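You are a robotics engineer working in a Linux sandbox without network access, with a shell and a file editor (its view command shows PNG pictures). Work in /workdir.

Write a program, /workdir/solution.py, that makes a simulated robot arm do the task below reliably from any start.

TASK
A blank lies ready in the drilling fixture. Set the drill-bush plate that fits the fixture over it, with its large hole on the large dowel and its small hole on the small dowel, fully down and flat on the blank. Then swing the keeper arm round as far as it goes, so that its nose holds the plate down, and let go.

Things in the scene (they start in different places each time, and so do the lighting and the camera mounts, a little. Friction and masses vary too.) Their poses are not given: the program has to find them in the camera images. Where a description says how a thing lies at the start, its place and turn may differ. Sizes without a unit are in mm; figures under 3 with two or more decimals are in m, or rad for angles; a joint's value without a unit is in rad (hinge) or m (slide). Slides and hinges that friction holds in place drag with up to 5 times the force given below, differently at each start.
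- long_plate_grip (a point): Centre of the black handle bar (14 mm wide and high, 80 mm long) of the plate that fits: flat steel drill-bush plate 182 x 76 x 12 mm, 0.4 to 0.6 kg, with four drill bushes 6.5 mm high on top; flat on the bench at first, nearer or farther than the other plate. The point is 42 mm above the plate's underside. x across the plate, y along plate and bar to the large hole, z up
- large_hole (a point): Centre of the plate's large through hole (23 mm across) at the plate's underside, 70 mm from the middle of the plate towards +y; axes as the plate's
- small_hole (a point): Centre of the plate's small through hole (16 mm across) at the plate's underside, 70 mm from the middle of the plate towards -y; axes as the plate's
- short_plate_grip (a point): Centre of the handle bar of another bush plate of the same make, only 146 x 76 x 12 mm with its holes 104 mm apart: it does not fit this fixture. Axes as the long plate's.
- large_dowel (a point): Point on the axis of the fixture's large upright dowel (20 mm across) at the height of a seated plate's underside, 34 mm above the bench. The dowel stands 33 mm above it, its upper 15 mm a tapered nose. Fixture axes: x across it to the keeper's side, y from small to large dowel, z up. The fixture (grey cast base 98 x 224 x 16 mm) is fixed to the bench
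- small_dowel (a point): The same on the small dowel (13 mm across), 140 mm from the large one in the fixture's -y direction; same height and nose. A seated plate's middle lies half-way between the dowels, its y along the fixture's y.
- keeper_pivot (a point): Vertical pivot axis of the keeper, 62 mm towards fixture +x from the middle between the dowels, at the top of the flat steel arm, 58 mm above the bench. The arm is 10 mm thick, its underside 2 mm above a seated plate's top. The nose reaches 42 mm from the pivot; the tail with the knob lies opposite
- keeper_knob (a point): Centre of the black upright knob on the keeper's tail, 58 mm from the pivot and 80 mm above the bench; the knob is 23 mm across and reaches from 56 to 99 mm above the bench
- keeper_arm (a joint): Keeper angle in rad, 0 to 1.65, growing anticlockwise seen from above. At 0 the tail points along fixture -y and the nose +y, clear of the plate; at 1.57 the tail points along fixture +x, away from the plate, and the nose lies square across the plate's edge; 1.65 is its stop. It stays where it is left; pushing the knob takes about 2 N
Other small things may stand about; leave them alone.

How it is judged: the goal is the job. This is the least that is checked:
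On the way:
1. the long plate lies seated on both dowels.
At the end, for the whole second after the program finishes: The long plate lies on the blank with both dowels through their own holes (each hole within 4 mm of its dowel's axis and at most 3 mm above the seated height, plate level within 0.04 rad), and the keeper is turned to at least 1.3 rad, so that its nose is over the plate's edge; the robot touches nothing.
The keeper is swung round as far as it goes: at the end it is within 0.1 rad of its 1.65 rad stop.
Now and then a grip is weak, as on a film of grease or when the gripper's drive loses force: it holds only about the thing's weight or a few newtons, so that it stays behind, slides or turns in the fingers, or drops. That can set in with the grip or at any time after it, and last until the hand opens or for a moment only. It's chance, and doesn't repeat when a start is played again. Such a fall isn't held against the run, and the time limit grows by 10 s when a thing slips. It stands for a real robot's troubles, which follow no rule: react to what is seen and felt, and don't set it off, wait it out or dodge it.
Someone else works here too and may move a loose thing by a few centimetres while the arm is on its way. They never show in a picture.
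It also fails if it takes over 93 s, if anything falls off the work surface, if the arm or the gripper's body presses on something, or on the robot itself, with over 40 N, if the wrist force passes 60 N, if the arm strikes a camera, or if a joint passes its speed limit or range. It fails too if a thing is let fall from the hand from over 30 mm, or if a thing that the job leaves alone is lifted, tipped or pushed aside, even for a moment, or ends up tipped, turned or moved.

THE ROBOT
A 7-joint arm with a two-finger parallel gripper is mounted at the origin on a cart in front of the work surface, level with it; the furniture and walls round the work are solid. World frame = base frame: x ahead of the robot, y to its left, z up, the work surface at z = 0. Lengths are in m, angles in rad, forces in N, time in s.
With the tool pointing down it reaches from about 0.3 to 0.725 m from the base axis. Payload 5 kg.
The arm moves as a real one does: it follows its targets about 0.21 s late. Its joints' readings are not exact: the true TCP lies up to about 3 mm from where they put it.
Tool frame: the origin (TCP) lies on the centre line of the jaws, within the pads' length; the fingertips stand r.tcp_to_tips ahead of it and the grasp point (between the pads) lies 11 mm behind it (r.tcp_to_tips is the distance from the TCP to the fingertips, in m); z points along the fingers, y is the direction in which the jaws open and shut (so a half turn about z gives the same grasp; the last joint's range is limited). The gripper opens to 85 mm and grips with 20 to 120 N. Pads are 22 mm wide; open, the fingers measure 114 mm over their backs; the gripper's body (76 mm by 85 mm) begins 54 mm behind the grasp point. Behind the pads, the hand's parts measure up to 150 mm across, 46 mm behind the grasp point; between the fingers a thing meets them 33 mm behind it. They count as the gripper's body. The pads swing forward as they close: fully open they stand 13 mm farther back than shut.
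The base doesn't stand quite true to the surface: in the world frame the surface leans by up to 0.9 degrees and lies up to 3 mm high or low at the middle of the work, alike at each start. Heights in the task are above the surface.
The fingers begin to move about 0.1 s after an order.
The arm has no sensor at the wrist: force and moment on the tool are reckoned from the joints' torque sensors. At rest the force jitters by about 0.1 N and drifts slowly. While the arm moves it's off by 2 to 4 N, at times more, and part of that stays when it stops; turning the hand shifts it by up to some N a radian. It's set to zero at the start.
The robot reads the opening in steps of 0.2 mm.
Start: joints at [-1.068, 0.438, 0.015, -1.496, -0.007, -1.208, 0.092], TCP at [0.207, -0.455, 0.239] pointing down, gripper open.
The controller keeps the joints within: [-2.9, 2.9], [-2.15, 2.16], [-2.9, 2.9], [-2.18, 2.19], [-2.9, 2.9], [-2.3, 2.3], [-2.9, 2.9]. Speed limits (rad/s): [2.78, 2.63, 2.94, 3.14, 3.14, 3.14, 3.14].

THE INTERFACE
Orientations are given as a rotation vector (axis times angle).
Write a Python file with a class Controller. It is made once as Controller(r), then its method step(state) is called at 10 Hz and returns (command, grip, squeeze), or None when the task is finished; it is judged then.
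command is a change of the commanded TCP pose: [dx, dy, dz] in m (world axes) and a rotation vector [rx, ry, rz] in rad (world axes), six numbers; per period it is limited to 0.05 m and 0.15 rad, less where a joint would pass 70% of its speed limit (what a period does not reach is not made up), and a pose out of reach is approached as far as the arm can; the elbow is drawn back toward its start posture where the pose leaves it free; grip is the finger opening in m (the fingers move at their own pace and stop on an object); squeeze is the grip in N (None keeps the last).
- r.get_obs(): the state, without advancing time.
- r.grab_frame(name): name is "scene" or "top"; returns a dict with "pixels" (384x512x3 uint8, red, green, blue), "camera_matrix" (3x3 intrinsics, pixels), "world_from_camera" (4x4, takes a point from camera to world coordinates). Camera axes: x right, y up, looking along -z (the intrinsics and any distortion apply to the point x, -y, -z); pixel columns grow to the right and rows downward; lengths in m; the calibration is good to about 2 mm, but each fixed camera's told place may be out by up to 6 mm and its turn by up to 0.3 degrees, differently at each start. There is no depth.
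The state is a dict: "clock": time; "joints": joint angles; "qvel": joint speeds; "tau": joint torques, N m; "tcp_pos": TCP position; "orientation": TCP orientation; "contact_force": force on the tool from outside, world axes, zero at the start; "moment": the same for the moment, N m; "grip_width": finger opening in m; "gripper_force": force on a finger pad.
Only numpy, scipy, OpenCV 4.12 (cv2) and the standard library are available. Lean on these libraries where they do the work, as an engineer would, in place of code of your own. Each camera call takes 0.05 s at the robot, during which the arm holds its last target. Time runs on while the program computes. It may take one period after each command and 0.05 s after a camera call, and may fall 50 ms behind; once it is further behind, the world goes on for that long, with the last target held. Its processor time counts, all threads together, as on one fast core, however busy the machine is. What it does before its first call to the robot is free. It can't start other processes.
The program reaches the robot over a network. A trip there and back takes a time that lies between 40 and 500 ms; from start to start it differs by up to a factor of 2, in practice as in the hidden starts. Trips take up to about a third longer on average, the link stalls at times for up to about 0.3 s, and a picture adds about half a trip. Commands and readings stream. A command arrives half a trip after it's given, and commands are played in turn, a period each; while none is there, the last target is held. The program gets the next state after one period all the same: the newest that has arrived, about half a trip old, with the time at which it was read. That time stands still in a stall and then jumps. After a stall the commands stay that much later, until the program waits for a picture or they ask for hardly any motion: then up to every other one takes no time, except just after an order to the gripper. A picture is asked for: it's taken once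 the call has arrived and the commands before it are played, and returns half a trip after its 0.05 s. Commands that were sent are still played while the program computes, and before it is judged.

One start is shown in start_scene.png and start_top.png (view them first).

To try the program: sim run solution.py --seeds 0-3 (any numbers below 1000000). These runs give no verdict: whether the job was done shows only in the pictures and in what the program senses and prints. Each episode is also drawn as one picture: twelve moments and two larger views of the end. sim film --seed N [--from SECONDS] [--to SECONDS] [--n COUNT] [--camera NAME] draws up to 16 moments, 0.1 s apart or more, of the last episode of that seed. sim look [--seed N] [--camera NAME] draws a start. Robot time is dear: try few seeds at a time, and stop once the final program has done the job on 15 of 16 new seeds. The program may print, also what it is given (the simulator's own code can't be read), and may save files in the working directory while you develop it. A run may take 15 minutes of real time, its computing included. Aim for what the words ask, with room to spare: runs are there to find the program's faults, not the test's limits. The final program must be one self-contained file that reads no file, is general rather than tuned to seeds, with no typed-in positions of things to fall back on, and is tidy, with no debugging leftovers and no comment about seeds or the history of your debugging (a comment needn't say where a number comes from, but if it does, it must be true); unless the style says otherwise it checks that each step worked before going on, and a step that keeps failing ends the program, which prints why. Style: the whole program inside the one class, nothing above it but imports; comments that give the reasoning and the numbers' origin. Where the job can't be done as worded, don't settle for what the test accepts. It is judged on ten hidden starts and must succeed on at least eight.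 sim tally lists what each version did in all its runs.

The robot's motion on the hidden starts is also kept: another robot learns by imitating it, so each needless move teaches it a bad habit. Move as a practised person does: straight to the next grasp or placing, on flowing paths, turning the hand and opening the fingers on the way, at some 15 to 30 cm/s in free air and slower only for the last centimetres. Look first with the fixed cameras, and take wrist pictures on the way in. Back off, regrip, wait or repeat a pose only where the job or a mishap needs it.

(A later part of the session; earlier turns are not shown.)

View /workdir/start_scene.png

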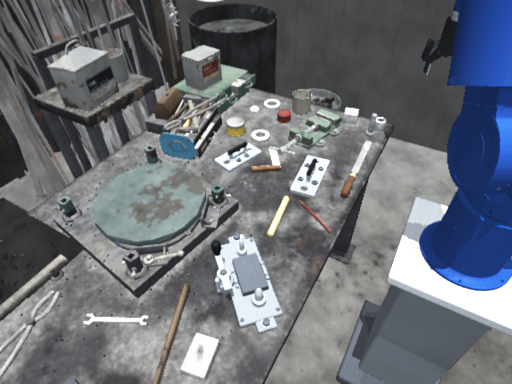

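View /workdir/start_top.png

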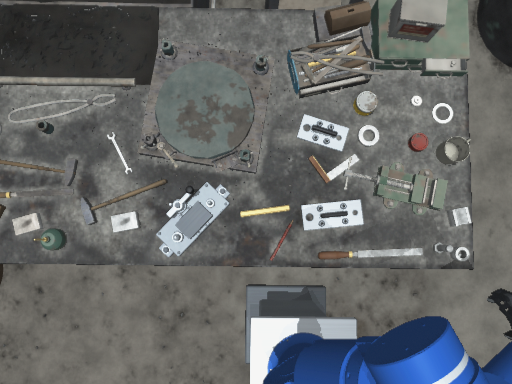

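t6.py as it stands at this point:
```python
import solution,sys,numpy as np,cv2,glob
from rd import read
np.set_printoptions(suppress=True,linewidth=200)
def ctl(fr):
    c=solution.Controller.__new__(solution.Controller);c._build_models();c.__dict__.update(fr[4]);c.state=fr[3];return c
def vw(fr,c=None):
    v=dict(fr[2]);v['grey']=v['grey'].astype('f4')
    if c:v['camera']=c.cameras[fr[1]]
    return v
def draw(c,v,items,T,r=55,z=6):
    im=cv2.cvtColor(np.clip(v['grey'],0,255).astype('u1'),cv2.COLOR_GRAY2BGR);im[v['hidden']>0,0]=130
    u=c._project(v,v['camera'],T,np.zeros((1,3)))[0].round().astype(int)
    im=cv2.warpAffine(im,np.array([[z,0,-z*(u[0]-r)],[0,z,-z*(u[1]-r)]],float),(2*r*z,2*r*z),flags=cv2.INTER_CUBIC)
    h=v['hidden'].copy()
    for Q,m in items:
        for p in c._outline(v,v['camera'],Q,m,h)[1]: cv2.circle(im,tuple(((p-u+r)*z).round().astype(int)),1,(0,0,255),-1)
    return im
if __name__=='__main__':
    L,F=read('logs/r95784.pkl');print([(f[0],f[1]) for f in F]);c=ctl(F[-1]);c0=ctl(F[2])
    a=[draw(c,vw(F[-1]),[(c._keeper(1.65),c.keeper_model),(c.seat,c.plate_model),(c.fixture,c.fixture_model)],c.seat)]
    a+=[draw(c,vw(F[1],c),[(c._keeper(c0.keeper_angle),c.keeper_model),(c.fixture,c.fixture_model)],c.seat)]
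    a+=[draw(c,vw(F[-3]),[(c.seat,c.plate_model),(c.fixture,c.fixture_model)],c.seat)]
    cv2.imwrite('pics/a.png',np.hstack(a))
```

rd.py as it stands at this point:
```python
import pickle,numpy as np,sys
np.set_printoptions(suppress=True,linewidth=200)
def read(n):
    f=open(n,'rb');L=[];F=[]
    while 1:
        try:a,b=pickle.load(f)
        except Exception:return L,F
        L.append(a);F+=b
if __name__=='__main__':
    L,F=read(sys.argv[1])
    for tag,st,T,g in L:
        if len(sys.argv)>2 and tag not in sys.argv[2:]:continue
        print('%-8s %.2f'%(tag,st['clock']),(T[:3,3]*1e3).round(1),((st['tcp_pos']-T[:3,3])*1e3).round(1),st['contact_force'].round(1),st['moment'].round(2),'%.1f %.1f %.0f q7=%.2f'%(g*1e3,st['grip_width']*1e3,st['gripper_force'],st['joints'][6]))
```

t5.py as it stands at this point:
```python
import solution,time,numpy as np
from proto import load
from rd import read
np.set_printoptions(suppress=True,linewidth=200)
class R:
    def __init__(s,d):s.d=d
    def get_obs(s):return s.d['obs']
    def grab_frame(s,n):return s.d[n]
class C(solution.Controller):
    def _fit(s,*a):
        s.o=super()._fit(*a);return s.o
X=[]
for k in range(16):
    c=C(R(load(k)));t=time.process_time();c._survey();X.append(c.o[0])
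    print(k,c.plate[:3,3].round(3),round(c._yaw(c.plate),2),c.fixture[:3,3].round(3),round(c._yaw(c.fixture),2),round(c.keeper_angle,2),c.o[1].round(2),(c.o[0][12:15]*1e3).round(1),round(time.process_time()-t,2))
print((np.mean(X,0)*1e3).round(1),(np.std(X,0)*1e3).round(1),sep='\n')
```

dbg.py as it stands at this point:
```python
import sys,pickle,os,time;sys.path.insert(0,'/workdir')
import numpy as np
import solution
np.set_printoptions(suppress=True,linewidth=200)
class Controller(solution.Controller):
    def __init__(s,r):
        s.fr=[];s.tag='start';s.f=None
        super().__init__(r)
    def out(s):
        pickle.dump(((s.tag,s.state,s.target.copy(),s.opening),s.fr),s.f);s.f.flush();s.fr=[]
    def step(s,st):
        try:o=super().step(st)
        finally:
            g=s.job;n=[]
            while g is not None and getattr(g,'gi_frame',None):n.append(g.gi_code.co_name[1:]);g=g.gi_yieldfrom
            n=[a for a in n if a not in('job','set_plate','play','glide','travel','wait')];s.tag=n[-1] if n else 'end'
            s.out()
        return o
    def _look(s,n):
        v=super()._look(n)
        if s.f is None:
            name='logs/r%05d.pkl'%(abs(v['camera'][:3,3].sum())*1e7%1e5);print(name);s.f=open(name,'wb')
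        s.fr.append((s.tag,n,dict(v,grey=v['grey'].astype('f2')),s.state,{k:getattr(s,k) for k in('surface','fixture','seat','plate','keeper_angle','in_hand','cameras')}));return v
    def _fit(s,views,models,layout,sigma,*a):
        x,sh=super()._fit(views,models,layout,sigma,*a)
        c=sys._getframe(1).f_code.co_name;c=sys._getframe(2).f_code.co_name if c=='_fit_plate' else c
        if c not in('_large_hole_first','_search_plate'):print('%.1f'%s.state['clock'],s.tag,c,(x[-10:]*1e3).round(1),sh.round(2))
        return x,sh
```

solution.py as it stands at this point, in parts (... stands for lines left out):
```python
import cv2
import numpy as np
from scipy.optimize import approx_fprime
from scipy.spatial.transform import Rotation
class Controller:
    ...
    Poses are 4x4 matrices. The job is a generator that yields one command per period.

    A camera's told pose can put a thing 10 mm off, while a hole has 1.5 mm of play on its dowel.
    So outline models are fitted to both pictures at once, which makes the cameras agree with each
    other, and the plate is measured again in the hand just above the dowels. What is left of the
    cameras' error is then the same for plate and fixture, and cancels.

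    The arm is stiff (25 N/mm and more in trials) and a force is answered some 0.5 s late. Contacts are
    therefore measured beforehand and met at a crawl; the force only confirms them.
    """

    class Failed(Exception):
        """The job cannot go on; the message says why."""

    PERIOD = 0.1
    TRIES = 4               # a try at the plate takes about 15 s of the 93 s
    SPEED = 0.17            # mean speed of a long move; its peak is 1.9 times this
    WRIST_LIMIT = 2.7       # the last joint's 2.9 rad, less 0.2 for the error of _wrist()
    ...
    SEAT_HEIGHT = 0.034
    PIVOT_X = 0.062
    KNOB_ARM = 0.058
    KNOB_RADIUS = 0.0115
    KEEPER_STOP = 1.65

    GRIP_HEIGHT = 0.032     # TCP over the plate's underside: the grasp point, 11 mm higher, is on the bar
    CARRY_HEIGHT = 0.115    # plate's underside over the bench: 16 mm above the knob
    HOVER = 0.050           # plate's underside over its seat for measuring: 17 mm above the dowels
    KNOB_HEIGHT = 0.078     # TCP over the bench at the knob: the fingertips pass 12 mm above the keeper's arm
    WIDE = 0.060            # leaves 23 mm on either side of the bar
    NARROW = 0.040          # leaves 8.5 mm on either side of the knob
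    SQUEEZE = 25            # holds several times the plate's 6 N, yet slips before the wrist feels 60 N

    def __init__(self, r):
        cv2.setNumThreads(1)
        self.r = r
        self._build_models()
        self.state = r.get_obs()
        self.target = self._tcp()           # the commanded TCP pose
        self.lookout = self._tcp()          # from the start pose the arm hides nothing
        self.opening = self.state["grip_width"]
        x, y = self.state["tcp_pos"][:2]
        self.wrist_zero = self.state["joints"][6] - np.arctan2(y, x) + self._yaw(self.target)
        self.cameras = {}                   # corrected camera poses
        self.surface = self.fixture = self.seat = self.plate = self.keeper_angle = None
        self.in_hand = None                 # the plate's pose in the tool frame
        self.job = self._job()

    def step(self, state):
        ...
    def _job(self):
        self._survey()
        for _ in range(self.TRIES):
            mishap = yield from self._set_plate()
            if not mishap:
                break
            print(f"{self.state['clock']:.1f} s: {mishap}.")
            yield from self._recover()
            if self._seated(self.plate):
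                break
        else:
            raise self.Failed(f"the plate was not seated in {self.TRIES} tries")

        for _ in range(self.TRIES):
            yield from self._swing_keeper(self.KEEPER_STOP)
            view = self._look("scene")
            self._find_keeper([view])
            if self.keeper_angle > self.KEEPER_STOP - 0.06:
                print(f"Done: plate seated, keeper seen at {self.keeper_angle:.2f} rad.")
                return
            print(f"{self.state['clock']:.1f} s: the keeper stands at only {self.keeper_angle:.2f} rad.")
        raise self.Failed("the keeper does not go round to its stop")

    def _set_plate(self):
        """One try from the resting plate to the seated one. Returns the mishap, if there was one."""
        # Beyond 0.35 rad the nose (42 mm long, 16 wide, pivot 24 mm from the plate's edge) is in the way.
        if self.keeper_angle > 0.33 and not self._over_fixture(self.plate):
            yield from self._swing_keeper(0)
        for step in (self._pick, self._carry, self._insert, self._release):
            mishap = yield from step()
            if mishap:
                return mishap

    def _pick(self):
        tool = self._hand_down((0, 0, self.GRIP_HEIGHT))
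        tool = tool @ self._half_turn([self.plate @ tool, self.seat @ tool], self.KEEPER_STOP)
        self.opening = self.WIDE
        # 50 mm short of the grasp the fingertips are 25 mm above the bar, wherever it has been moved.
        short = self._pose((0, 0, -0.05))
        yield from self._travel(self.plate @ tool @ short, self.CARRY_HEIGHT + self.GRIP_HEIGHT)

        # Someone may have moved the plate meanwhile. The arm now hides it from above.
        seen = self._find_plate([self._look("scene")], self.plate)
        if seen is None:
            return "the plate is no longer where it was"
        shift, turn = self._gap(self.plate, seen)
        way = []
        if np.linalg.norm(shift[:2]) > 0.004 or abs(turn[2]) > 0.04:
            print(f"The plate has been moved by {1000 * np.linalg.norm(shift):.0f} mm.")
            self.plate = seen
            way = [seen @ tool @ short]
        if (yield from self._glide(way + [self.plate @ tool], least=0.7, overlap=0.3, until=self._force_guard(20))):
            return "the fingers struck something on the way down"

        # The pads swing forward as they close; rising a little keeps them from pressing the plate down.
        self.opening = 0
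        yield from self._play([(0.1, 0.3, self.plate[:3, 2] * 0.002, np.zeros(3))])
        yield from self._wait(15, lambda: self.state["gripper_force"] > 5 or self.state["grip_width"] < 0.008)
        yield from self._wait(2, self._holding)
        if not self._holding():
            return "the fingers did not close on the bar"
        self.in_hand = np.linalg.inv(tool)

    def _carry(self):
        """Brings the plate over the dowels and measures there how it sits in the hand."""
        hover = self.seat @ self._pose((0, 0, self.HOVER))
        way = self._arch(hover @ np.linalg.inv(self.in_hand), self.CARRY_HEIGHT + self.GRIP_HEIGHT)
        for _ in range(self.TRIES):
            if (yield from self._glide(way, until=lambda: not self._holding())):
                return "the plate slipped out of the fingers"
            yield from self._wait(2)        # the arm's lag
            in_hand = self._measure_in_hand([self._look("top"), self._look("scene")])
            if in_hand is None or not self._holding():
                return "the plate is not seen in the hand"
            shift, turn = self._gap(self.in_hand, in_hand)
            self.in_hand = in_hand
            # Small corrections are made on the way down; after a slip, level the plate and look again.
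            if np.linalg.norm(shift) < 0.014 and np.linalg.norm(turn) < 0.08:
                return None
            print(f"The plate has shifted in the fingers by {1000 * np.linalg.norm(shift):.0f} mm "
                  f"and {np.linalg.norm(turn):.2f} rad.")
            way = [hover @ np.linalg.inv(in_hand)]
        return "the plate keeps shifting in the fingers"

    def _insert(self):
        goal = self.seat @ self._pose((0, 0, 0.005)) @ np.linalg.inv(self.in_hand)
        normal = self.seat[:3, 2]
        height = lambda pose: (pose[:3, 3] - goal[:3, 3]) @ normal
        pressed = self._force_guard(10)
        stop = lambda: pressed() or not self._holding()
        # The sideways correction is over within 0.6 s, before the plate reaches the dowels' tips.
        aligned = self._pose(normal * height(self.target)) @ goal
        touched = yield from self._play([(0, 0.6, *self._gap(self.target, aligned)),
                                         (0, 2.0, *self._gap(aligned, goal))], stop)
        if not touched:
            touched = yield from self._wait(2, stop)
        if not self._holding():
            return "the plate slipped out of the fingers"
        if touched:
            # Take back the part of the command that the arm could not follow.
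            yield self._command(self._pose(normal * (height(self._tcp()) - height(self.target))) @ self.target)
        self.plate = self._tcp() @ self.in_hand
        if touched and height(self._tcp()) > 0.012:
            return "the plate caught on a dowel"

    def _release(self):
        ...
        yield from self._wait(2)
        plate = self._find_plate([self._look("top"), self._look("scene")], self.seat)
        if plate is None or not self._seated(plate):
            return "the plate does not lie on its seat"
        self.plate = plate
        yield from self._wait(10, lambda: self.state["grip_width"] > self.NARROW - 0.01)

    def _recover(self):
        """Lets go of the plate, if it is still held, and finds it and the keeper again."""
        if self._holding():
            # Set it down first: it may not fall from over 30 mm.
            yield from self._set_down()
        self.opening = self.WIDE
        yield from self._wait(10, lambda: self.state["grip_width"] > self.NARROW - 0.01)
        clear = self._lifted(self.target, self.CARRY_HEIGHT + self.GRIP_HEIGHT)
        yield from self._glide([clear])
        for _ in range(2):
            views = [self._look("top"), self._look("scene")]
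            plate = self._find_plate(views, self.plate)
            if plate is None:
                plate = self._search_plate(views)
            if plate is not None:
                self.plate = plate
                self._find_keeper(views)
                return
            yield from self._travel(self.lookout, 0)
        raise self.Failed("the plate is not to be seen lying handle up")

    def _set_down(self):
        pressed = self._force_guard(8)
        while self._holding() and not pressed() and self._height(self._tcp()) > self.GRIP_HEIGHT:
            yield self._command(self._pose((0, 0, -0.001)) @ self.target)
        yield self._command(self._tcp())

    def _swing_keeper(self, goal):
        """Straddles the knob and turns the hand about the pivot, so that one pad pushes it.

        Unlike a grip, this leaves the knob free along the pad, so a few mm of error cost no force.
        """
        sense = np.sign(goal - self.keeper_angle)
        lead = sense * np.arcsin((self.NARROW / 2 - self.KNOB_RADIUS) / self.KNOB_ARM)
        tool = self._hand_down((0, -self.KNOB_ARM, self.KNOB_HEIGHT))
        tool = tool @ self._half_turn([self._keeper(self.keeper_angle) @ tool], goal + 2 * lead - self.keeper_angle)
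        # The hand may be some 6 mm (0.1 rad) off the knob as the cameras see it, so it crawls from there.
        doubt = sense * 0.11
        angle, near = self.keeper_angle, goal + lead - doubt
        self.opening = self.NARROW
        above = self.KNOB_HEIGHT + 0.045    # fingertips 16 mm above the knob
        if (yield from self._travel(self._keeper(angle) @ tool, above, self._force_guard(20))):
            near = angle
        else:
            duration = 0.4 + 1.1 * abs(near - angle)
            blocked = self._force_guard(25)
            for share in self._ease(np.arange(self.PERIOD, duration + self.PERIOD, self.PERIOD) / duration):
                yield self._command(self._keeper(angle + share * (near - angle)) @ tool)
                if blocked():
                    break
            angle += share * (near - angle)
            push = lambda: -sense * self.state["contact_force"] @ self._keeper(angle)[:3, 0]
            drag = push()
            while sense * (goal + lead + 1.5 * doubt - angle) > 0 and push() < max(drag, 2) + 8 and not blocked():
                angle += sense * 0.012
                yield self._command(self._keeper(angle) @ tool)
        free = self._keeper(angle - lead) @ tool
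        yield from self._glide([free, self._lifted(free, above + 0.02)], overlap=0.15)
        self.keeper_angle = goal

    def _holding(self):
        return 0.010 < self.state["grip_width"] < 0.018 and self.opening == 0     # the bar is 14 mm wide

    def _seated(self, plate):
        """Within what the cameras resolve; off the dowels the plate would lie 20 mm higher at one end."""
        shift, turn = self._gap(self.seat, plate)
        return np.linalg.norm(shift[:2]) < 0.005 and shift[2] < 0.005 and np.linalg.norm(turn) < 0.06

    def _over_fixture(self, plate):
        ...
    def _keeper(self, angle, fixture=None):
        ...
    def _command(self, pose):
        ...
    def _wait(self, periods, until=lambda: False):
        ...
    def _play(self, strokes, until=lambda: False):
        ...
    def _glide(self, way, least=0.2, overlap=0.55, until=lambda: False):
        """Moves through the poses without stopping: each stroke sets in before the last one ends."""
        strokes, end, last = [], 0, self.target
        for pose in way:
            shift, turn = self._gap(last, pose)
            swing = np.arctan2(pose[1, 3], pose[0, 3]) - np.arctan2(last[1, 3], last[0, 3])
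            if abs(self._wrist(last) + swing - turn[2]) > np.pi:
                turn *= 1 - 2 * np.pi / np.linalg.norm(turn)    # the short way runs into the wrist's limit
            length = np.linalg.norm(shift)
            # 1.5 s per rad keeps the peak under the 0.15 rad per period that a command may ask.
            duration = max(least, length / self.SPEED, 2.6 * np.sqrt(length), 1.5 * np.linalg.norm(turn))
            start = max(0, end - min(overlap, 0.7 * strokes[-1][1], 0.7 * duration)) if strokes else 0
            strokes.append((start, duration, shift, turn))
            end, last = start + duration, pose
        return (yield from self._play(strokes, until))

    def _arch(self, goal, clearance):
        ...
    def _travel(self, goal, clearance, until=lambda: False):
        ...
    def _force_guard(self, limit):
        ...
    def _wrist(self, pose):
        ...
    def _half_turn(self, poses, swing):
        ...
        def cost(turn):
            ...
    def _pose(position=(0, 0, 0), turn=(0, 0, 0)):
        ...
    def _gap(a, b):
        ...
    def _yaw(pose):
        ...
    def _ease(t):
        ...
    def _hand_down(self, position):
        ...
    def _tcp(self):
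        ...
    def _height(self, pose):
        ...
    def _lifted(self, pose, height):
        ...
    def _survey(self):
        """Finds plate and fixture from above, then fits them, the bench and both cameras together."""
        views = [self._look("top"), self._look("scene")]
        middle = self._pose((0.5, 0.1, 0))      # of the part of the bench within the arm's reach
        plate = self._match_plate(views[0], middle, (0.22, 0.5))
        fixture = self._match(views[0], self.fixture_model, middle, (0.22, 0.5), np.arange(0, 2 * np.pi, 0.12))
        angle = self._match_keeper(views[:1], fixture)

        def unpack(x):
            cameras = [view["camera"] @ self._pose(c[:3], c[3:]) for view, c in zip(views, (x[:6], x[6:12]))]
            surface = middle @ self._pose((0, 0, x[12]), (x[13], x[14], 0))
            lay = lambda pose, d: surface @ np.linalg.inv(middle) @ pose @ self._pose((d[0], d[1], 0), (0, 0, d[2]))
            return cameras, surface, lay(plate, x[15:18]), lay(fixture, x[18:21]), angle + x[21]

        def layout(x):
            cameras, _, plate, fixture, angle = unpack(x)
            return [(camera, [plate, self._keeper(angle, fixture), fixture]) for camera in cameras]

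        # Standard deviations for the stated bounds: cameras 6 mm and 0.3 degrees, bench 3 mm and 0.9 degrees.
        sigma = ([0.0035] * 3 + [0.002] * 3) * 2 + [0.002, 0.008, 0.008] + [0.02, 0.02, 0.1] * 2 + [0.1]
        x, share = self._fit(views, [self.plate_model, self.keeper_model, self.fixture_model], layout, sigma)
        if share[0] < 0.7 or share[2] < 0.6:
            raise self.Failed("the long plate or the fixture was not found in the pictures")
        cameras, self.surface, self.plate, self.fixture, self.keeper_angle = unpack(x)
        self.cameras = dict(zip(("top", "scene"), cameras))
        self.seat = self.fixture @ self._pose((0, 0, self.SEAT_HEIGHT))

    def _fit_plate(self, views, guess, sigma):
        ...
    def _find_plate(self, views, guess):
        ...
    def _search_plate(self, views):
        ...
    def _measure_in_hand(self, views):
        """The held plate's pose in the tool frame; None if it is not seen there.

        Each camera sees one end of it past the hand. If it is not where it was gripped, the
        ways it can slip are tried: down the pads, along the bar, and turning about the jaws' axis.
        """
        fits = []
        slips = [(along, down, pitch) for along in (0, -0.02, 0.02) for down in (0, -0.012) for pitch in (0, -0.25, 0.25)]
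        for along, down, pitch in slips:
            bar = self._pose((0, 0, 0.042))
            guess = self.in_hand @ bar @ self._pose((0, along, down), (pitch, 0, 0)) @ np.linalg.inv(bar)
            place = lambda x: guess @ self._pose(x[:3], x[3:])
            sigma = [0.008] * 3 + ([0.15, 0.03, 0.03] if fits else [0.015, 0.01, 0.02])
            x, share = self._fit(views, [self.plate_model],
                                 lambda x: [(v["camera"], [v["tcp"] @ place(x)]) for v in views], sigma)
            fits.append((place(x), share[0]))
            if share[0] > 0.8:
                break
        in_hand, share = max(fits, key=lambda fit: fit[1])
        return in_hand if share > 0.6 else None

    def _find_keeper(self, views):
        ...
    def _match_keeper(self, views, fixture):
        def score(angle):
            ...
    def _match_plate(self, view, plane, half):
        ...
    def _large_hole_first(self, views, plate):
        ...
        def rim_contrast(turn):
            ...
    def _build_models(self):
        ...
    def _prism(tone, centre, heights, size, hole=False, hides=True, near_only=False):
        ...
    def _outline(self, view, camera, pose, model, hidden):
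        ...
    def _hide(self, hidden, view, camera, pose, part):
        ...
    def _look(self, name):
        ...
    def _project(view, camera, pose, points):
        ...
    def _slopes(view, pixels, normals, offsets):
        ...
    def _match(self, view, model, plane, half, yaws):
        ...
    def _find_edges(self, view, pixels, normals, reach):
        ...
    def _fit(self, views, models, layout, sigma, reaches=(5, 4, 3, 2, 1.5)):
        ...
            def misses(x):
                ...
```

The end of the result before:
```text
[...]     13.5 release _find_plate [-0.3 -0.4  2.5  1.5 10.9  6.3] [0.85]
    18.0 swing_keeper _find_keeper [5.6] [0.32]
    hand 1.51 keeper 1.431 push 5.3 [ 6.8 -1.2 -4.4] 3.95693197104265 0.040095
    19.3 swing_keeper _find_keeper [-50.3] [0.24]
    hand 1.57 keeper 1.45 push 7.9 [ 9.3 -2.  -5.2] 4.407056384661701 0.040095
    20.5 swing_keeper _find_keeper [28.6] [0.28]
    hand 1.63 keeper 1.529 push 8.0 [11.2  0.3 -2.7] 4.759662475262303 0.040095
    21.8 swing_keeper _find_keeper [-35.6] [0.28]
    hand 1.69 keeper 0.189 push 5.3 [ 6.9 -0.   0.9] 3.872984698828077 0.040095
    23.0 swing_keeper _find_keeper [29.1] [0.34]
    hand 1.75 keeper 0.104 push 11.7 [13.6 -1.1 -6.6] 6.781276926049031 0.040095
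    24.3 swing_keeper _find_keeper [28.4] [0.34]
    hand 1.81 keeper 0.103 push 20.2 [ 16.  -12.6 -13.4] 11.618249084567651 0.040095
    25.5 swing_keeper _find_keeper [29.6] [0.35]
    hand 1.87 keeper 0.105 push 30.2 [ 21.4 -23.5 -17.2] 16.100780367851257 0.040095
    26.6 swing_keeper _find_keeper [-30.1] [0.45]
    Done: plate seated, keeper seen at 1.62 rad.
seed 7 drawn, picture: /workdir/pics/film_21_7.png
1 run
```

```bash
cd /workdir; cat > t7.py <<'E'
from t6 import *
L,F=read('logs/r47078.pkl');c=ctl(F[-1]);a=[]
for f,h in zip(F[-8:],(1.51,1.57,1.63,1.65,1.65,1.65,1.65,1.65)):
    a.append(draw(c,vw(f),[(c._keeper(h),c.keeper_model)],c._keeper(1.6)@c._pose((0,-.01,.058)),30,8))
cv2.imwrite('pics/a.png',np.vstack([np.hstack(a[:4]),np.hstack(a[4:])]))
E
python3 t7.py;  python3 rd.py logs/r47078.pkl | awk '$2>5.7&&$2<7.2||$2>11.8&&$2<18'
```

View /workdir/pics/a.png

```text
pick     5.74 [647.4 -17.7  38.7] [ 1.1 -0.4 44.2] [0.2 0.5 1. ] [ 0.05 -0.07  0.04] 60.0 60.1 0 q7=1.20
pick     5.86 [647.4 -17.7  32.6] [ 1.4 -1.3 46.8] [-0.2  1.   0.8] [ 0.12 -0.01  0.06] 60.0 60.1 0 q7=1.20
pick     5.96 [647.4 -17.7  31.4] [ 1.4 -1.3 40.6] [-1.2 -0.5  0.9] [-0.05  0.11 -0.06] 60.0 60.1 0 q7=1.20
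pick     6.04 [647.4 -17.7  31.4] [ 0.9 -1.1 31.5] [ 0.6 -0.1  1.3] [-0.04 -0.15  0.01] 0.0 60.1 0 q7=1.20
pick     6.16 [647.4 -17.7  31.9] [-0.1 -0.9 17. ] [0.7 0.2 0.1] [ 0.03 -0.1   0.02] 0.0 60.1 0 q7=1.20
pick     6.24 [647.4 -17.7  33. ] [-0.8 -0.6  7.5] [-0.3 -1.3 -0.4] [-0.15  0.02 -0.1 ] 0.0 60.1 0 q7=1.20
pick     6.36 [647.4 -17.7  33.4] [-1.  -0.5  0.6] [-0.9  0.6  0.7] [0.04 0.03 0.02] 0.0 59.4 0 q7=1.20
pick     6.45 [647.4 -17.7  33.4] [-0.4 -0.4 -0.6] [ 0.1 -0.4  1.7] [-0.07 -0.12 -0.01] 0.0 46.9 0 q7=1.20
pick     6.54 [647.4 -17.7  33.4] [ 0.  -0.4 -0.6] [ 0.2 -0.1  1.7] [-0.05 -0.13 -0.01] 0.0 33.0 0 q7=1.20
pick     6.65 [647.4 -17.7  33.4] [-0.2 -0.4 -0.5] [1.1 0.  2.6] [-0.05 -0.29  0.03] 0.0 16.7 0 q7=1.20
carry    6.76 [647.4 -17.7  34.8] [-0.2 -0.4 -1.8] [3.6 0.6 7.8] [ 0.05 -0.69  0.05] 0.0 13.5 27 q7=1.20
carry    6.86 [647.4 -17.7  42.8] [-0.4 -0.3 -9.7] [3.1 0.6 6. ] [ 0.05 -0.61  0.08] 0.0 13.5 27 q7=1.20
carry    6.96 [647.4 -17.7  58.8] [ -0.6  -0.4 -25.8] [ 2.2 -0.6  4.4] [-0.08 -0.5  -0.01] 0.0 13.5 27 q7=1.20
carry    7.06 [647.3 -17.5  81. ] [ -0.7  -0.5 -48. ] [ 1.7 -0.6  2.9] [-0.1 -0.4 -0. ] 0.0 13.5 27 q7=1.20
carry    7.15 [646.2 -16.2 105. ] [  0.2  -1.7 -72. ] [ 1.4 -0.9  2.9] [-0.15 -0.38  0.02] 0.0 13.5 27 q7=1.20
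insert   11.82 [434.2 260.1  73.1] [ 0.1 -0.3 17.3] [-0.3  0.6 -4.4] [0.06 0.03 0.04] 0.0 13.5 26 q7=1.59
insert   11.91 [434.2 260.1  72.3] [ 0.6  0.1 17.2] [-0.6  0.2 -4.7] [ 0.02  0.11 -0.  ] 0.0 13.5 26 q7=1.59
insert   12.01 [434.2 260.1  72. ] [ 0.6 -0.  14.8] [ 0.7 -0.4 -4.8] [-0.05 -0.04 -0.02] 0.0 13.5 26 q7=1.58
insert   12.11 [434.2 260.1  71.9] [ 0.2 -0.3 11.2] [ 0.6 -0.1 -4.6] [-0.01 -0.07  0.01] 0.0 13.5 26 q7=1.58
insert   12.20 [434.2 260.1  71.9] [ 0.  -0.4  8.1] [ 0.5 -0.7 -5. ] [-0.07 -0.04 -0.03] 0.0 13.5 26 q7=1.58
insert   12.32 [434.2 260.1  71.9] [-0.1 -0.4  5. ] [-0.1 -1.  -4.5] [-0.12  0.   -0.07] 0.0 13.5 26 q7=1.58
release  12.41 [434.2 260.1  71.9] [ 0.  -0.4  3.4] [-1.4  0.5 -4.3] [0.06 0.14 0.01] 40.0 13.5 26 q7=1.58
release  12.52 [434.2 260.1  71.9] [ 0.1 -0.4  2.1] [-1.   0.2 -3.8] [ 0.01  0.07 -0.  ] 40.0 13.5 26 q7=1.58
swing_keeper 13.49 [434.2 260.1  73.8] [-0.9 -1.  -1.9] [0.3 0.8 1.5] [ 0.07 -0.13  0.05] 40.0 39.9 0 q7=1.57
swing_keeper 13.57 [434.3 260.1  83.2] [ -0.9  -1.  -11.2] [0.3 0.7 1.4] [ 0.05 -0.14  0.06] 40.0 39.9 0 q7=1.57
swing_keeper 13.69 [437.1 259.8  98.4] [ -3.7  -0.8 -26.5] [0.2 0.7 1.5] [ 0.06 -0.12  0.04] 40.0 39.9 0 q7=1.57
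swing_keeper 13.79 [447.5 258.8 113.1] [-13.7   0.5 -41. ] [0.4 0.6 1.8] [ 0.05 -0.15  0.06] 40.0 39.9 0 q7=1.57
swing_keeper 13.89 [465.2 257.2 121.2] [-30.5   3.  -48.5] [-0.7  0.1  0.6] [0.   0.04 0.01] 40.0 39.9 0 q7=1.57
swing_keeper 13.98 [486.3 255.2 122.2] [-52.1   4.7 -48.1] [ 0.7  1.  -1. ] [ 0.11 -0.08  0.08] 40.0 39.9 0 q7=1.57
swing_keeper 14.06 [505.3 253.5 117.7] [-72.    5.8 -37.9] [-0.6  0.2 -1.2] [0.04 0.06 0.03] 40.0 39.9 0 q7=1.57
swing_keeper 14.19 [517.8 252.3 105.6] [-79.    8.9  -7.5] [-2.3  0.5  0.9] [ 0.04  0.19 -0.01] 40.0 39.9 0 q7=1.56
swing_keeper 14.29 [522.2 251.9  90.6] [-71.9   8.   21. ] [-0.9 -0.1  0.2] [-0.02  0.08 -0.03] 40.0 39.9 0 q7=1.54
swing_keeper 14.39 [522.4 251.9  80.1] [-53.8   6.5  43.2] [-1.  -0.4  1.7] [-0.06  0.05 -0.04] 40.0 39.9 0 q7=1.52
swing_keeper 14.49 [522.4 251.9  77.2] [-34.3   6.1  50.2] [-1.6  1.3  0.6] [0.16 0.21 0.06] 40.0 39.9 0 q7=1.50
swing_keeper 14.58 [522.4 251.9  77.2] [-18.7   4.8  45.8] [-0.8  0.1 -0.5] [ 0.03  0.21 -0.02] 40.0 39.9 0 q7=1.47
swing_keeper 14.66 [522.5 251.9  77.2] [-9.6  2.9 38. ] [ 0.6 -0.   1. ] [-0.02 -0.05 -0.04] 40.0 39.9 0 q7=1.46
swing_keeper 14.78 [522.9 252.3  77.2] [-6.3 -1.8 20.9] [-0.7 -0.7  0.2] [-0.07  0.06 -0.03] 40.0 39.9 0 q7=1.45
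swing_keeper 14.89 [524.  253.3  77.2] [-5.7 -2.7  7.2] [-0.5 -0.9  0.1] [-0.1   0.01 -0.07] 40.0 39.9 0 q7=1.45
swing_keeper 14.98 [525.8 255.   77.1] [-6.5 -4.1  2.9] [-0.3 -0.3 -0.7] [-0.02  0.04 -0.02] 40.0 39.9 0 q7=1.45
swing_keeper 15.09 [528.4 257.7  77.1] [-7.2 -6.3  2.4] [-0.1  0.6  1.2] [ 0.07 -0.05  0.03] 40.0 39.9 0 q7=1.44
swing_keeper 15.18 [531.4 261.5  77.1] [-8.8 -9.6  2.8] [-0.4 -0.5 -0.8] [-0.04  0.1  -0.04] 40.0 39.9 0 q7=1.44
swing_keeper 15.28 [534.7 266.4  77.1] [-11.2 -14.2   2.5] [-0.6  0.1  0.2] [0.02 0.06 0.01] 40.0 39.9 0 q7=1.43
swing_keeper 15.39 [537.9 272.5  77. ] [-12.6 -18.8   1.5] [-1.1 -1.2  0.1] [-0.14  0.13 -0.08] 40.0 39.9 0 q7=1.40
swing_keeper 15.49 [540.5 279.5  77. ] [-12.2 -23.2   0.9] [0.2 0.2 0.2] [ 0.03 -0.03  0.01] 40.0 39.9 0 q7=1.37
swing_keeper 15.59 [542.2 287.1  77. ] [-11.8 -28.2   0.8] [-7.8 -1.7  5.4] [-0.36  1.26 -0.06] 40.0 40.1 3 q7=1.32
swing_keeper 15.68 [542.9 295.   77. ] [-10.1 -32.8   0.7] [-7.6 -0.9  3.3] [-0.24  1.29 -0.02] 40.0 40.1 3 q7=1.26
swing_keeper 15.79 [542.5 302.8  76.9] [ -6.4 -35.3   0.7] [-7.1 -1.4  2.7] [-0.32  1.24 -0.01] 40.0 40.1 3 q7=1.17
swing_keeper 15.89 [541.3 309.9  76.9] [ -2.2 -36.7   0.6] [-6.7 -1.7  2.8] [-0.41  1.15  0.02] 40.0 40.1 3 q7=1.08
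swing_keeper 15.99 [539.4 316.2  76.9] [  2.1 -36.3   0.5] [-6.3 -3.4  2.8] [-0.66  1.08 -0.04] 40.0 40.1 3 q7=0.98
swing_keeper 16.09 [537.2 321.3  76.9] [  6.1 -34.1   0.4] [-7.3 -2.6  1.6] [-0.65  1.22  0.1 ] 40.0 40.1 3 q7=0.87
swing_keeper 16.19 [535.1 325.2  76.9] [  8.9 -30.4   0.3] [-5.4 -3.9  1.1] [-0.85  0.98  0.01] 40.0 40.1 3 q7=0.76
swing_keeper 16.29 [533.4 328.   76.9] [ 10.5 -25.6   0.3] [-6.4 -5.   2.1] [-0.95  0.98  0.07] 40.0 40.1 3 q7=0.66
swing_keeper 16.37 [532.2 329.8  76.9] [ 11.  -22.1   0.2] [-5.5 -6.   2.2] [-1.04  0.83  0.01] 40.0 40.1 3 q7=0.58
swing_keeper 16.49 [531.5 330.7  76.9] [  9.7 -15.    0.3] [-5.3 -4.8 -1. ] [-0.97  0.81  0.1 ] 40.0 40.1 2 q7=0.47
swing_keeper 16.58 [531.3 331.   76.9] [  8.8 -10.4   0.5] [-6.3 -4.9 -1.5] [-0.93  0.85  0.22] 40.0 40.1 2 q7=0.39
swing_keeper 16.69 [531.3 331.   76.9] [ 8.  -6.7  0.9] [-3.9 -5.2 -2.2] [-1.05  0.59  0.1 ] 40.0 40.1 2 q7=0.32
swing_keeper 16.79 [530.9 331.5  76.9] [ 8.2 -5.8  1. ] [-2.5 -6.7 -0.2] [-1.13  0.38  0.02] 40.0 39.9 2 q7=0.27
swing_keeper 16.88 [530.4 332.1  76.9] [ 8.  -5.3  1. ] [-2.6 -5.8 -0.1] [-1.03  0.37  0.05] 40.0 40.1 2 q7=0.24
swing_keeper 16.98 [530.  332.6  76.9] [ 7.  -3.3  1. ] [ 4.6 -5.1 -0.5] [-0.85 -0.95  0.21] 40.0 40.1 4 q7=0.21
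swing_keeper 17.08 [529.6 333.2  76.9] [ 6.4 -1.3  1.3] [ 3.6 -3.6 -5.8] [-0.63 -0.72  0.23] 40.0 40.1 4 q7=0.20
swing_keeper 17.19 [529.1 333.7  76.9] [ 6.6 -1.5  1.2] [ 2.  -2.7 -2.3] [-0.48 -0.5   0.27] 40.0 40.1 3 q7=0.18
swing_keeper 17.29 [529.1 333.7  76.9] [ 6.4 -1.6  1.1] [ 3.3 -4.5 -1.1] [-0.67 -0.71  0.2 ] 40.0 40.1 3 q7=0.17
swing_keeper 17.36 [529.1 333.7  76.9] [ 6.1 -1.4  1.1] [ 3.1 -3.6 -2.4] [-0.61 -0.74  0.31] 40.0 40.1 4 q7=0.16
swing_keeper 17.48 [529.1 333.7  76.9] [ 5.6 -0.9  1.2] [ 5.9 -3.6 -4.4] [-0.59 -1.11  0.23] 40.0 40.1 4 q7=0.14
swing_keeper 17.59 [529.1 333.7  76.9] [ 5.1 -0.4  1.2] [ 7.  -1.8 -3.6] [-0.26 -1.34  0.3 ] 40.0 40.1 4 q7=0.13
```

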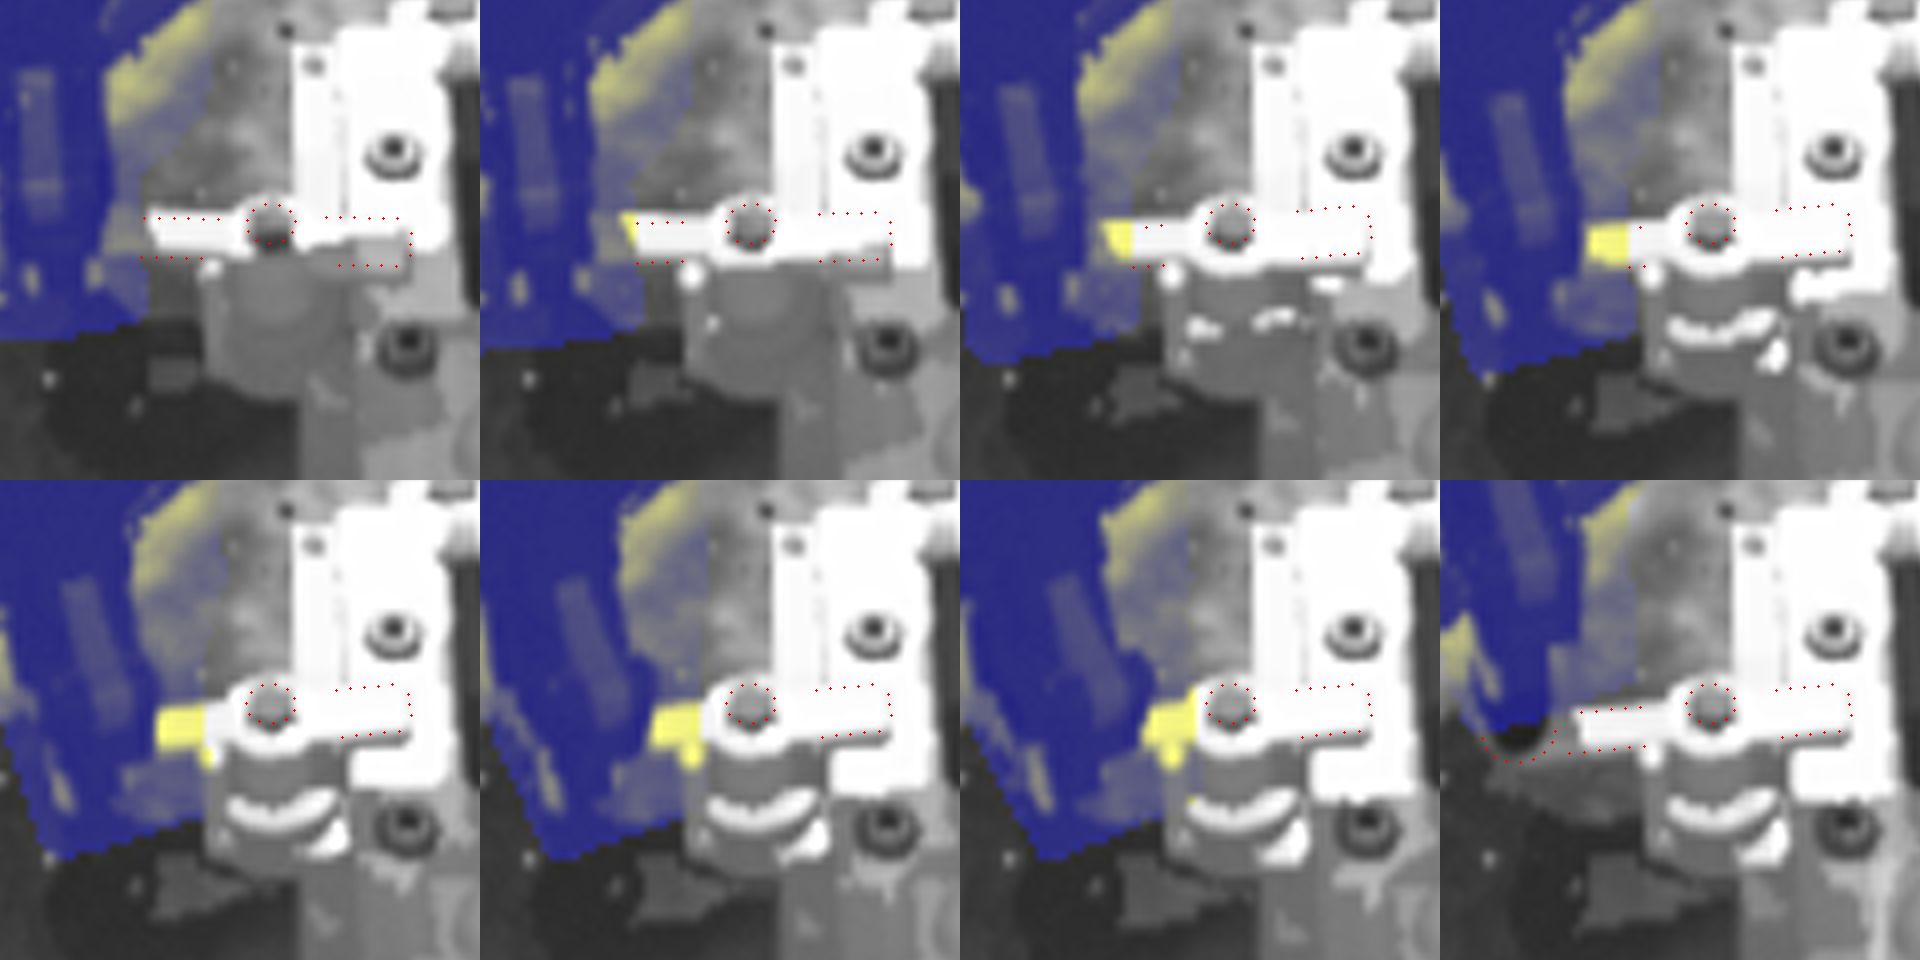

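```bash
cd /workdir; python3 - <<'E'
s=open('solution.py').read()
def rep(a,b):
    global s
    assert s.count(a)==1,a
    s=s.replace(a,b)
rep("""    The arm is stiff (25 N/mm and more in trials) and a force is answered some 0.5 s late. Contacts are
    therefore measured beforehand and met at a crawl; the force only confirms them.
""","""    The arm is stiff (25 N/mm, measured) and a force is answered some 0.5 s late, so feeling for the
    blank would press too hard. The plate is lowered down the dowels to a measured height just short of
    it and let go there. The keeper is pushed by one finger, which is springy, so its stop can be felt.
""")
rep("""    WIDE = ""","""    SEAT_BIAS = 0.0025      # the fit puts a seated plate this much too high (measured: 2.2 to 2.9 mm)
    LET_GO = 0.002          # plate over its seat when let go: three times the scatter of that measurement
    WIDE = """)
rep("# holds several times the plate's 6 N, yet slips before the wrist feels 60 N","# holds several times the plate's 6 N, and still lets it give way to the dowels")
rep("""        self.job = self._job()""","""        self.side_error = 0                 # what the arm must add to the cameras' fixture x
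        self.job = self._job()""")
rep("self._pose((0, 0, self.SEAT_HEIGHT))","self._pose((0, 0, self.SEAT_HEIGHT + self.SEAT_BIAS))")
a=s.index("        for _ in range(self.TRIES):\n            yield from self._swing_keeper");b=s.index("    def _pick(")
s=s[:a]+'''        for _ in range(self.TRIES):
            felt = yield from self._swing_keeper(self.KEEPER_STOP)
            self._find_keeper([self._look("scene")])
            # The picture gives the angle to about 0.04 rad; without the stop felt it must be that near.
            if self.keeper_angle > self.KEEPER_STOP - (0.09 if felt else 0.04):
                print(f"Done: plate seated, keeper seen at {self.keeper_angle:.2f} rad, stop felt: {felt}.")
                return
            print(f"{self.state['clock']:.1f} s: the keeper stands at only {self.keeper_angle:.2f} rad.")
        raise self.Failed("the keeper does not go round to its stop")

    def _set_plate(self):
        """One try from the resting plate to the seated one. Each step returns its mishap, if it had one."""
        # Beyond 0.35 rad the nose (42 mm long, 16 wide, pivot 24 mm from the plate's edge) is in the way.
        if self.keeper_angle > 0.33 and not self._over_fixture(self.plate):
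            yield from self._swing_keeper(0)
        mishap = yield from self._pick()
        if mishap:
            return mishap
        clearance = self.CARRY_HEIGHT + self.GRIP_HEIGHT
        for _ in range(2):
            mishap = yield from self._carry(clearance)
            if mishap:
                return mishap
            mishap = yield from self._insert()
            if not mishap:
                return (yield from self._release())
            if not self._holding():
                break
            print(f"{self.state['clock']:.1f} s: {mishap}.")
            clearance = 0       # straight back up, to measure again
        return mishap

'''+s[b:]
rep("def _carry(self):","def _carry(self, clearance):")
rep("np.linalg.inv(self.in_hand), self.CARRY_HEIGHT + self.GRIP_HEIGHT)","np.linalg.inv(self.in_hand), clearance)")
rep("""            self.in_hand = in_hand
""","""            self.in_hand = in_hand
            # The jaws centre the bar, so a sideways offset is the cameras' and the arm's disagreement.
            self.side_error = np.linalg.inv(in_hand)[0, 3]
""")
rep("(0, 0, 0.005)) @ np","(0, 0, self.LET_GO)) @ np")
rep("""        self.plate = self._tcp() @ self.in_hand
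""","")
a=s.index("    def _recover(");b=s.index("    def _holding(")
s=s[:a]+'''    def _recover(self):
        """Frees the hand and finds the plate and the keeper again."""
        clearance = self.CARRY_HEIGHT + self.GRIP_HEIGHT
        if self.opening == 0:
            # Do not open on a plate that is still held: put it back, high enough for it to have slid down.
            yield from self._wait(4, lambda: self.state["grip_width"] < 0.003)
            if self._holding():
                yield from self._travel(self._pose((0, 0, 0.015)) @ self.grasp, clearance)
                yield from self._wait(2)
        self.opening = self.NARROW
        if self._height(self.target) < clearance - 0.03:
            yield from self._wait(10, lambda: self.state["grip_width"] > 0.025)
            yield from self._glide([self._lifted(self.target, clearance)])
        for _ in range(2):
            views = [self._look("top"), self._look("scene")]
            plate = self._find_plate(views, self.plate)
            if plate is None:
                plate = self._search_plate(views)
            if plate is not None:
                self.plate = plate
                self._find_keeper(views)
                return
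            yield from self._travel(self.lookout, clearance)
        raise self.Failed("the plate is not to be seen lying handle up")

    def _swing_keeper(self, goal):
        """Straddles the knob and turns the hand about the pivot, so that one pad pushes it to its stop.

        Unlike a grip, this leaves the knob free along the pad, so a few mm of error cost little force.
        Returns whether the stop was felt.
        """
        start = self.keeper_angle
        sense = np.sign(goal - start)
        lead = sense * np.arcsin((self.NARROW / 2 - self.KNOB_RADIUS) / self.KNOB_ARM)
        tool = self._hand_down((0, -self.KNOB_ARM, self.KNOB_HEIGHT))
        tool = tool @ self._half_turn([self._keeper(start) @ tool], goal + 2 * lead - start)
        hand = lambda angle: self._keeper(angle, self.fixture @ self._pose((self.side_error, 0, 0))) @ tool
        self.opening = self.NARROW
        above = self.KNOB_HEIGHT + 0.045    # fingertips 16 mm above the knob
        angle, felt = start, False
        if not (yield from self._travel(hand(start), above, self._force_guard(20))):
            # One stroke to where the stop should be, running out into a crawl of 9 mm/s for up to 2 s.
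            # The finger gives 1 mm per 2.6 N (measured), so stopping 0.5 s late adds 12 N.
            sweep = goal + lead - start
            duration, crawl = 0.3 + 1.1 * abs(sweep), sense * 0.15
            blocked, drag = self._force_guard(30), [1]
            for time in np.arange(self.PERIOD, duration + 2, self.PERIOD):
                push = self.state["gripper_force"]
                # The keeper's friction differs from start to start; rubbing on the pad adds up to 60 %.
                felt = bool(time > duration and push > 1.7 * np.median(drag) + 2)
                if felt or blocked():
                    break
                if time <= duration and push > 0.5:
                    drag.append(push)
                angle = start + self._ease(time / duration) * (sweep - crawl * duration) + crawl * time
                yield self._command(hand(angle))
            angle -= lead + sense * 0.1     # unbends the finger and centres the knob between the pads
        # High enough for the scene camera to see the keeper under the hand.
        yield from self._glide([hand(angle), self._lifted(hand(angle), above + 0.05)], overlap=0.2)
        self.keeper_angle = goal
        return felt

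'''+s[b:]
rep("""        self.in_hand = np.linalg.inv(tool)
""","""        self.grasp, self.in_hand = self.plate @ tool, np.linalg.inv(tool)
""")
rep("""        self.in_hand = None   ""","""        self.grasp = None                   # the TCP pose at which the plate was picked up
        self.in_hand = None   """)
rep("0.010 < self.state[\"grip_width\"] < 0.018 and self.opening == 0 ","0.008 < self.state[\"grip_width\"] < 0.018 ")
rep("shift[2] < 0.005 and np.linalg.norm(turn) < 0.06","shift[2] < 0.003 and np.linalg.norm(turn) < 0.04")
rep("min(overlap, 0.7 * strokes[-1][1], 0.7 * duration)","min(overlap, 0.6 * strokes[-1][1], 0.6 * duration)")
rep("[0.015, 0.01, 0.02])","[0.02, 0.01, 0.02])")
rep("            fits.append((place(x), share[0]))\n            if share[0] > 0.8:","            # A slip must explain the pictures clearly better than no slip does.\n            fits.append((place(x), share[0] - (0.04 if fits else 0)))\n            if fits[-1][1] > 0.8:")
open('solution.py','w').write(s)
E
cat > t8.py <<'E'
from t5 import *
print('long model on the short plate / elsewhere')
for k in range(16):
    c=C(R(load(k)));c._survey();V=[c._look('top'),c._look('scene')];W=[]
    for v in V:
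        w=dict(v,hidden=v['hidden'].copy(),grey=v['grey'].copy());h=np.zeros_like(v['hidden'])
        for p in c.plate_model:c._hide(h,v,v['camera'],c.plate,p)
        w['grey'][h>0]=90;W.append(w)
    o=[]
    for vs in (W[:1],W[1:],W):
        g=c._match_plate(vs[0],c.surface,(.22,.5));o.append(c._fit_plate(vs,g,[.015]*3+[.2]*3)[1])
    t=time.process_time();r=c._search_plate(W);print(k,np.round(o,2),r is None,round(time.process_time()-t,2),round(c._fit_plate(V,c.seat,[.015]*3+[.2]*3)[1],2))
E
python3 t8.py | tail -17; sim run dbg.py --seeds 8-11
```

```text
long model on the short plate / elsewhere
0 [0.68 0.65 0.67] True 1.12 0.32
1 [0.65 0.67 0.65] True 1.35 0.3
2 [0.68 0.72 0.7 ] False 1.05 0.33
3 [0.69 0.63 0.65] True 1.22 0.32
4 [0.66 0.68 0.68] True 1.06 0.28
5 [0.67 0.78 0.7 ] False 1.37 0.29
6 [0.64 0.68 0.62] True 1.06 0.34
7 [0.7  0.72 0.69] True 1.03 0.3
8 [0.69 0.69 0.69] True 1.1 0.33
9 [0.67 0.76 0.7 ] False 1.0 0.32
10 [0.68 0.7  0.68] True 0.91 0.27
11 [0.7  0.68 0.59] True 0.9 0.31
12 [0.71 0.73 0.71] False 0.99 0.29
13 [0.69 0.66 0.67] True 0.98 0.26
14 [0.7  0.78 0.71] False 1.07 0.34
15 [0.68 0.73 0.7 ] False 1.01 0.3
seed 8: ran (23.72 s, 0.42 s of it while the program computed)
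  peaks (forces smoothed over 0.04 s; joint_speed as a share of its limit): {'wrist_N': 27.38, 'joint_speed': 0.34}; upsets: ['long_plate was moved 16 mm at 3.4 s']
  printed:
    logs/r68485.pkl
    0.6 start _survey [  1.2 -10.7   3.9   2.4   0.4 -35.    3.   -4.8 -54.8  37.1] [0.98 0.93 0.94]
    4.5 pick _find_plate [ 8.3 13.6  0.   0.1 -0.7 -5.1] [0.97]
    The plate has been moved by 16 mm.
    9.9 carry _measure_in_hand [  0.6  -2.4  -3.4 -12.7   0.4   1.2] [0.94]
    13.2 release _find_plate [ -1.9   0.7   1.6 -11.1   5.4  -4.9] [0.91]
    18.8 swing_keeper _find_keeper [29.1] [0.51]
    18.8 s: the keeper stands at only 1.53 rad.
    22.3 swing_keeper _find_keeper [-29.7] [0.54]
    Done: plate seated, keeper seen at 1.62 rad, stop felt: True.
seed 9: stopped at 12.49 s: the force at the wrist passed 60 N (12.49 s, 0.36 s of it while the program computed)
  peaks (forces smoothed over 0.04 s; joint_speed as a share of its limit): {'wrist_N': 60.84, 'joint_speed': 0.25}; upsets: ['long_plate was moved 22 mm at 3.5 s']
  printed:
    logs/r97528.pkl
    0.6 start _survey [   0.3   -2.6    2.8   -6.     3.8   32.7   -3.5    1.5   50.5 -114.5] [0.99 0.91 0.95]
    4.7 pick _find_plate [  0.1  -5.1  -0.    0.3  -0.1 -42. ] [0.29]
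    4.7 pick _find_plate [ 1.1  0.4  0.   0.4 -0.5 -7. ] [0.96]
    The plate has been moved by 22 mm.
    10.4 carry _measure_in_hand [ 2.7  5.   4.4 47.8 -0.7 -9.9] [0.84]
seed 10: ran (21.15 s, 0.41 s of it while the program computed)
  peaks (forces smoothed over 0.04 s; joint_speed as a share of its limit): {'wrist_N': 26.36, 'joint_speed': 0.35}
  printed:
    logs/r22727.pkl
    0.5 start _survey [ 1.   0.4  6.1 -1.1 -0.3 -8.9  0.9  2.3 -7.4 -7.9] [0.99 0.95 0.95]
    4.8 pick _find_plate [-0.1 -0.   0.   1.  -0.1  2. ] [0.98]
    10.2 carry _measure_in_hand [  0.9   7.1  11.7  19.7   5.1 -17.3] [0.79]
    10.2 carry _measure_in_hand [  1.   16.3  11.1 352.1  29.5  -6.3] [0.85]
    The plate has shifted in the fingers by 11 mm and 0.11 rad.
    11.3 carry _measure_in_hand [ 0.5 -1.7 -3.7 14.2 -0.8 -0.1] [0.94]
    14.2 release _find_plate [ 0.8 -0.6 -0.5  5.6 15.9  0.3] [0.88]
    19.8 swing_keeper _find_keeper [-7.4] [0.46]
    Done: plate seated, keeper seen at 1.64 rad, stop felt: True.
seed 11: ran (19.94 s, 0.52 s of it while the program computed)
  peaks (forces smoothed over 0.04 s; joint_speed as a share of its limit): {'wrist_N': 37.69, 'joint_speed': 0.35}
  printed:
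    logs/r02816.pkl
    0.5 start _survey [  1.4  -4.1   6.9   0.3   2.5 -36.4   0.9   0.3  -4.3  21. ] [0.98 0.93 0.86]
    4.9 pick _find_plate [-0.  -0.5  0.   0.1 -0.4 -1.9] [0.97]
    9.6 carry _measure_in_hand [-4.6  3.3  2.2 17.6 -4.4 -2.6] [0.98]
    12.6 release _find_plate [ 0.1 -1.3  1.1 -2.8 -4.   3.2] [0.95]
    18.5 swing_keeper _find_keeper [-3.] [0.46]
    Done: plate seated, keeper seen at 1.65 rad, stop felt: True.
seed 8 drawn, picture: /workdir/pics/film_25_8.png
seed 9 drawn, picture: /workdir/pics/film_25_9.png
seed 10 drawn, picture: /workdir/pics/film_25_10.png
seed 11 drawn, picture: /workdir/pics/film_25_11.png
4 run
```

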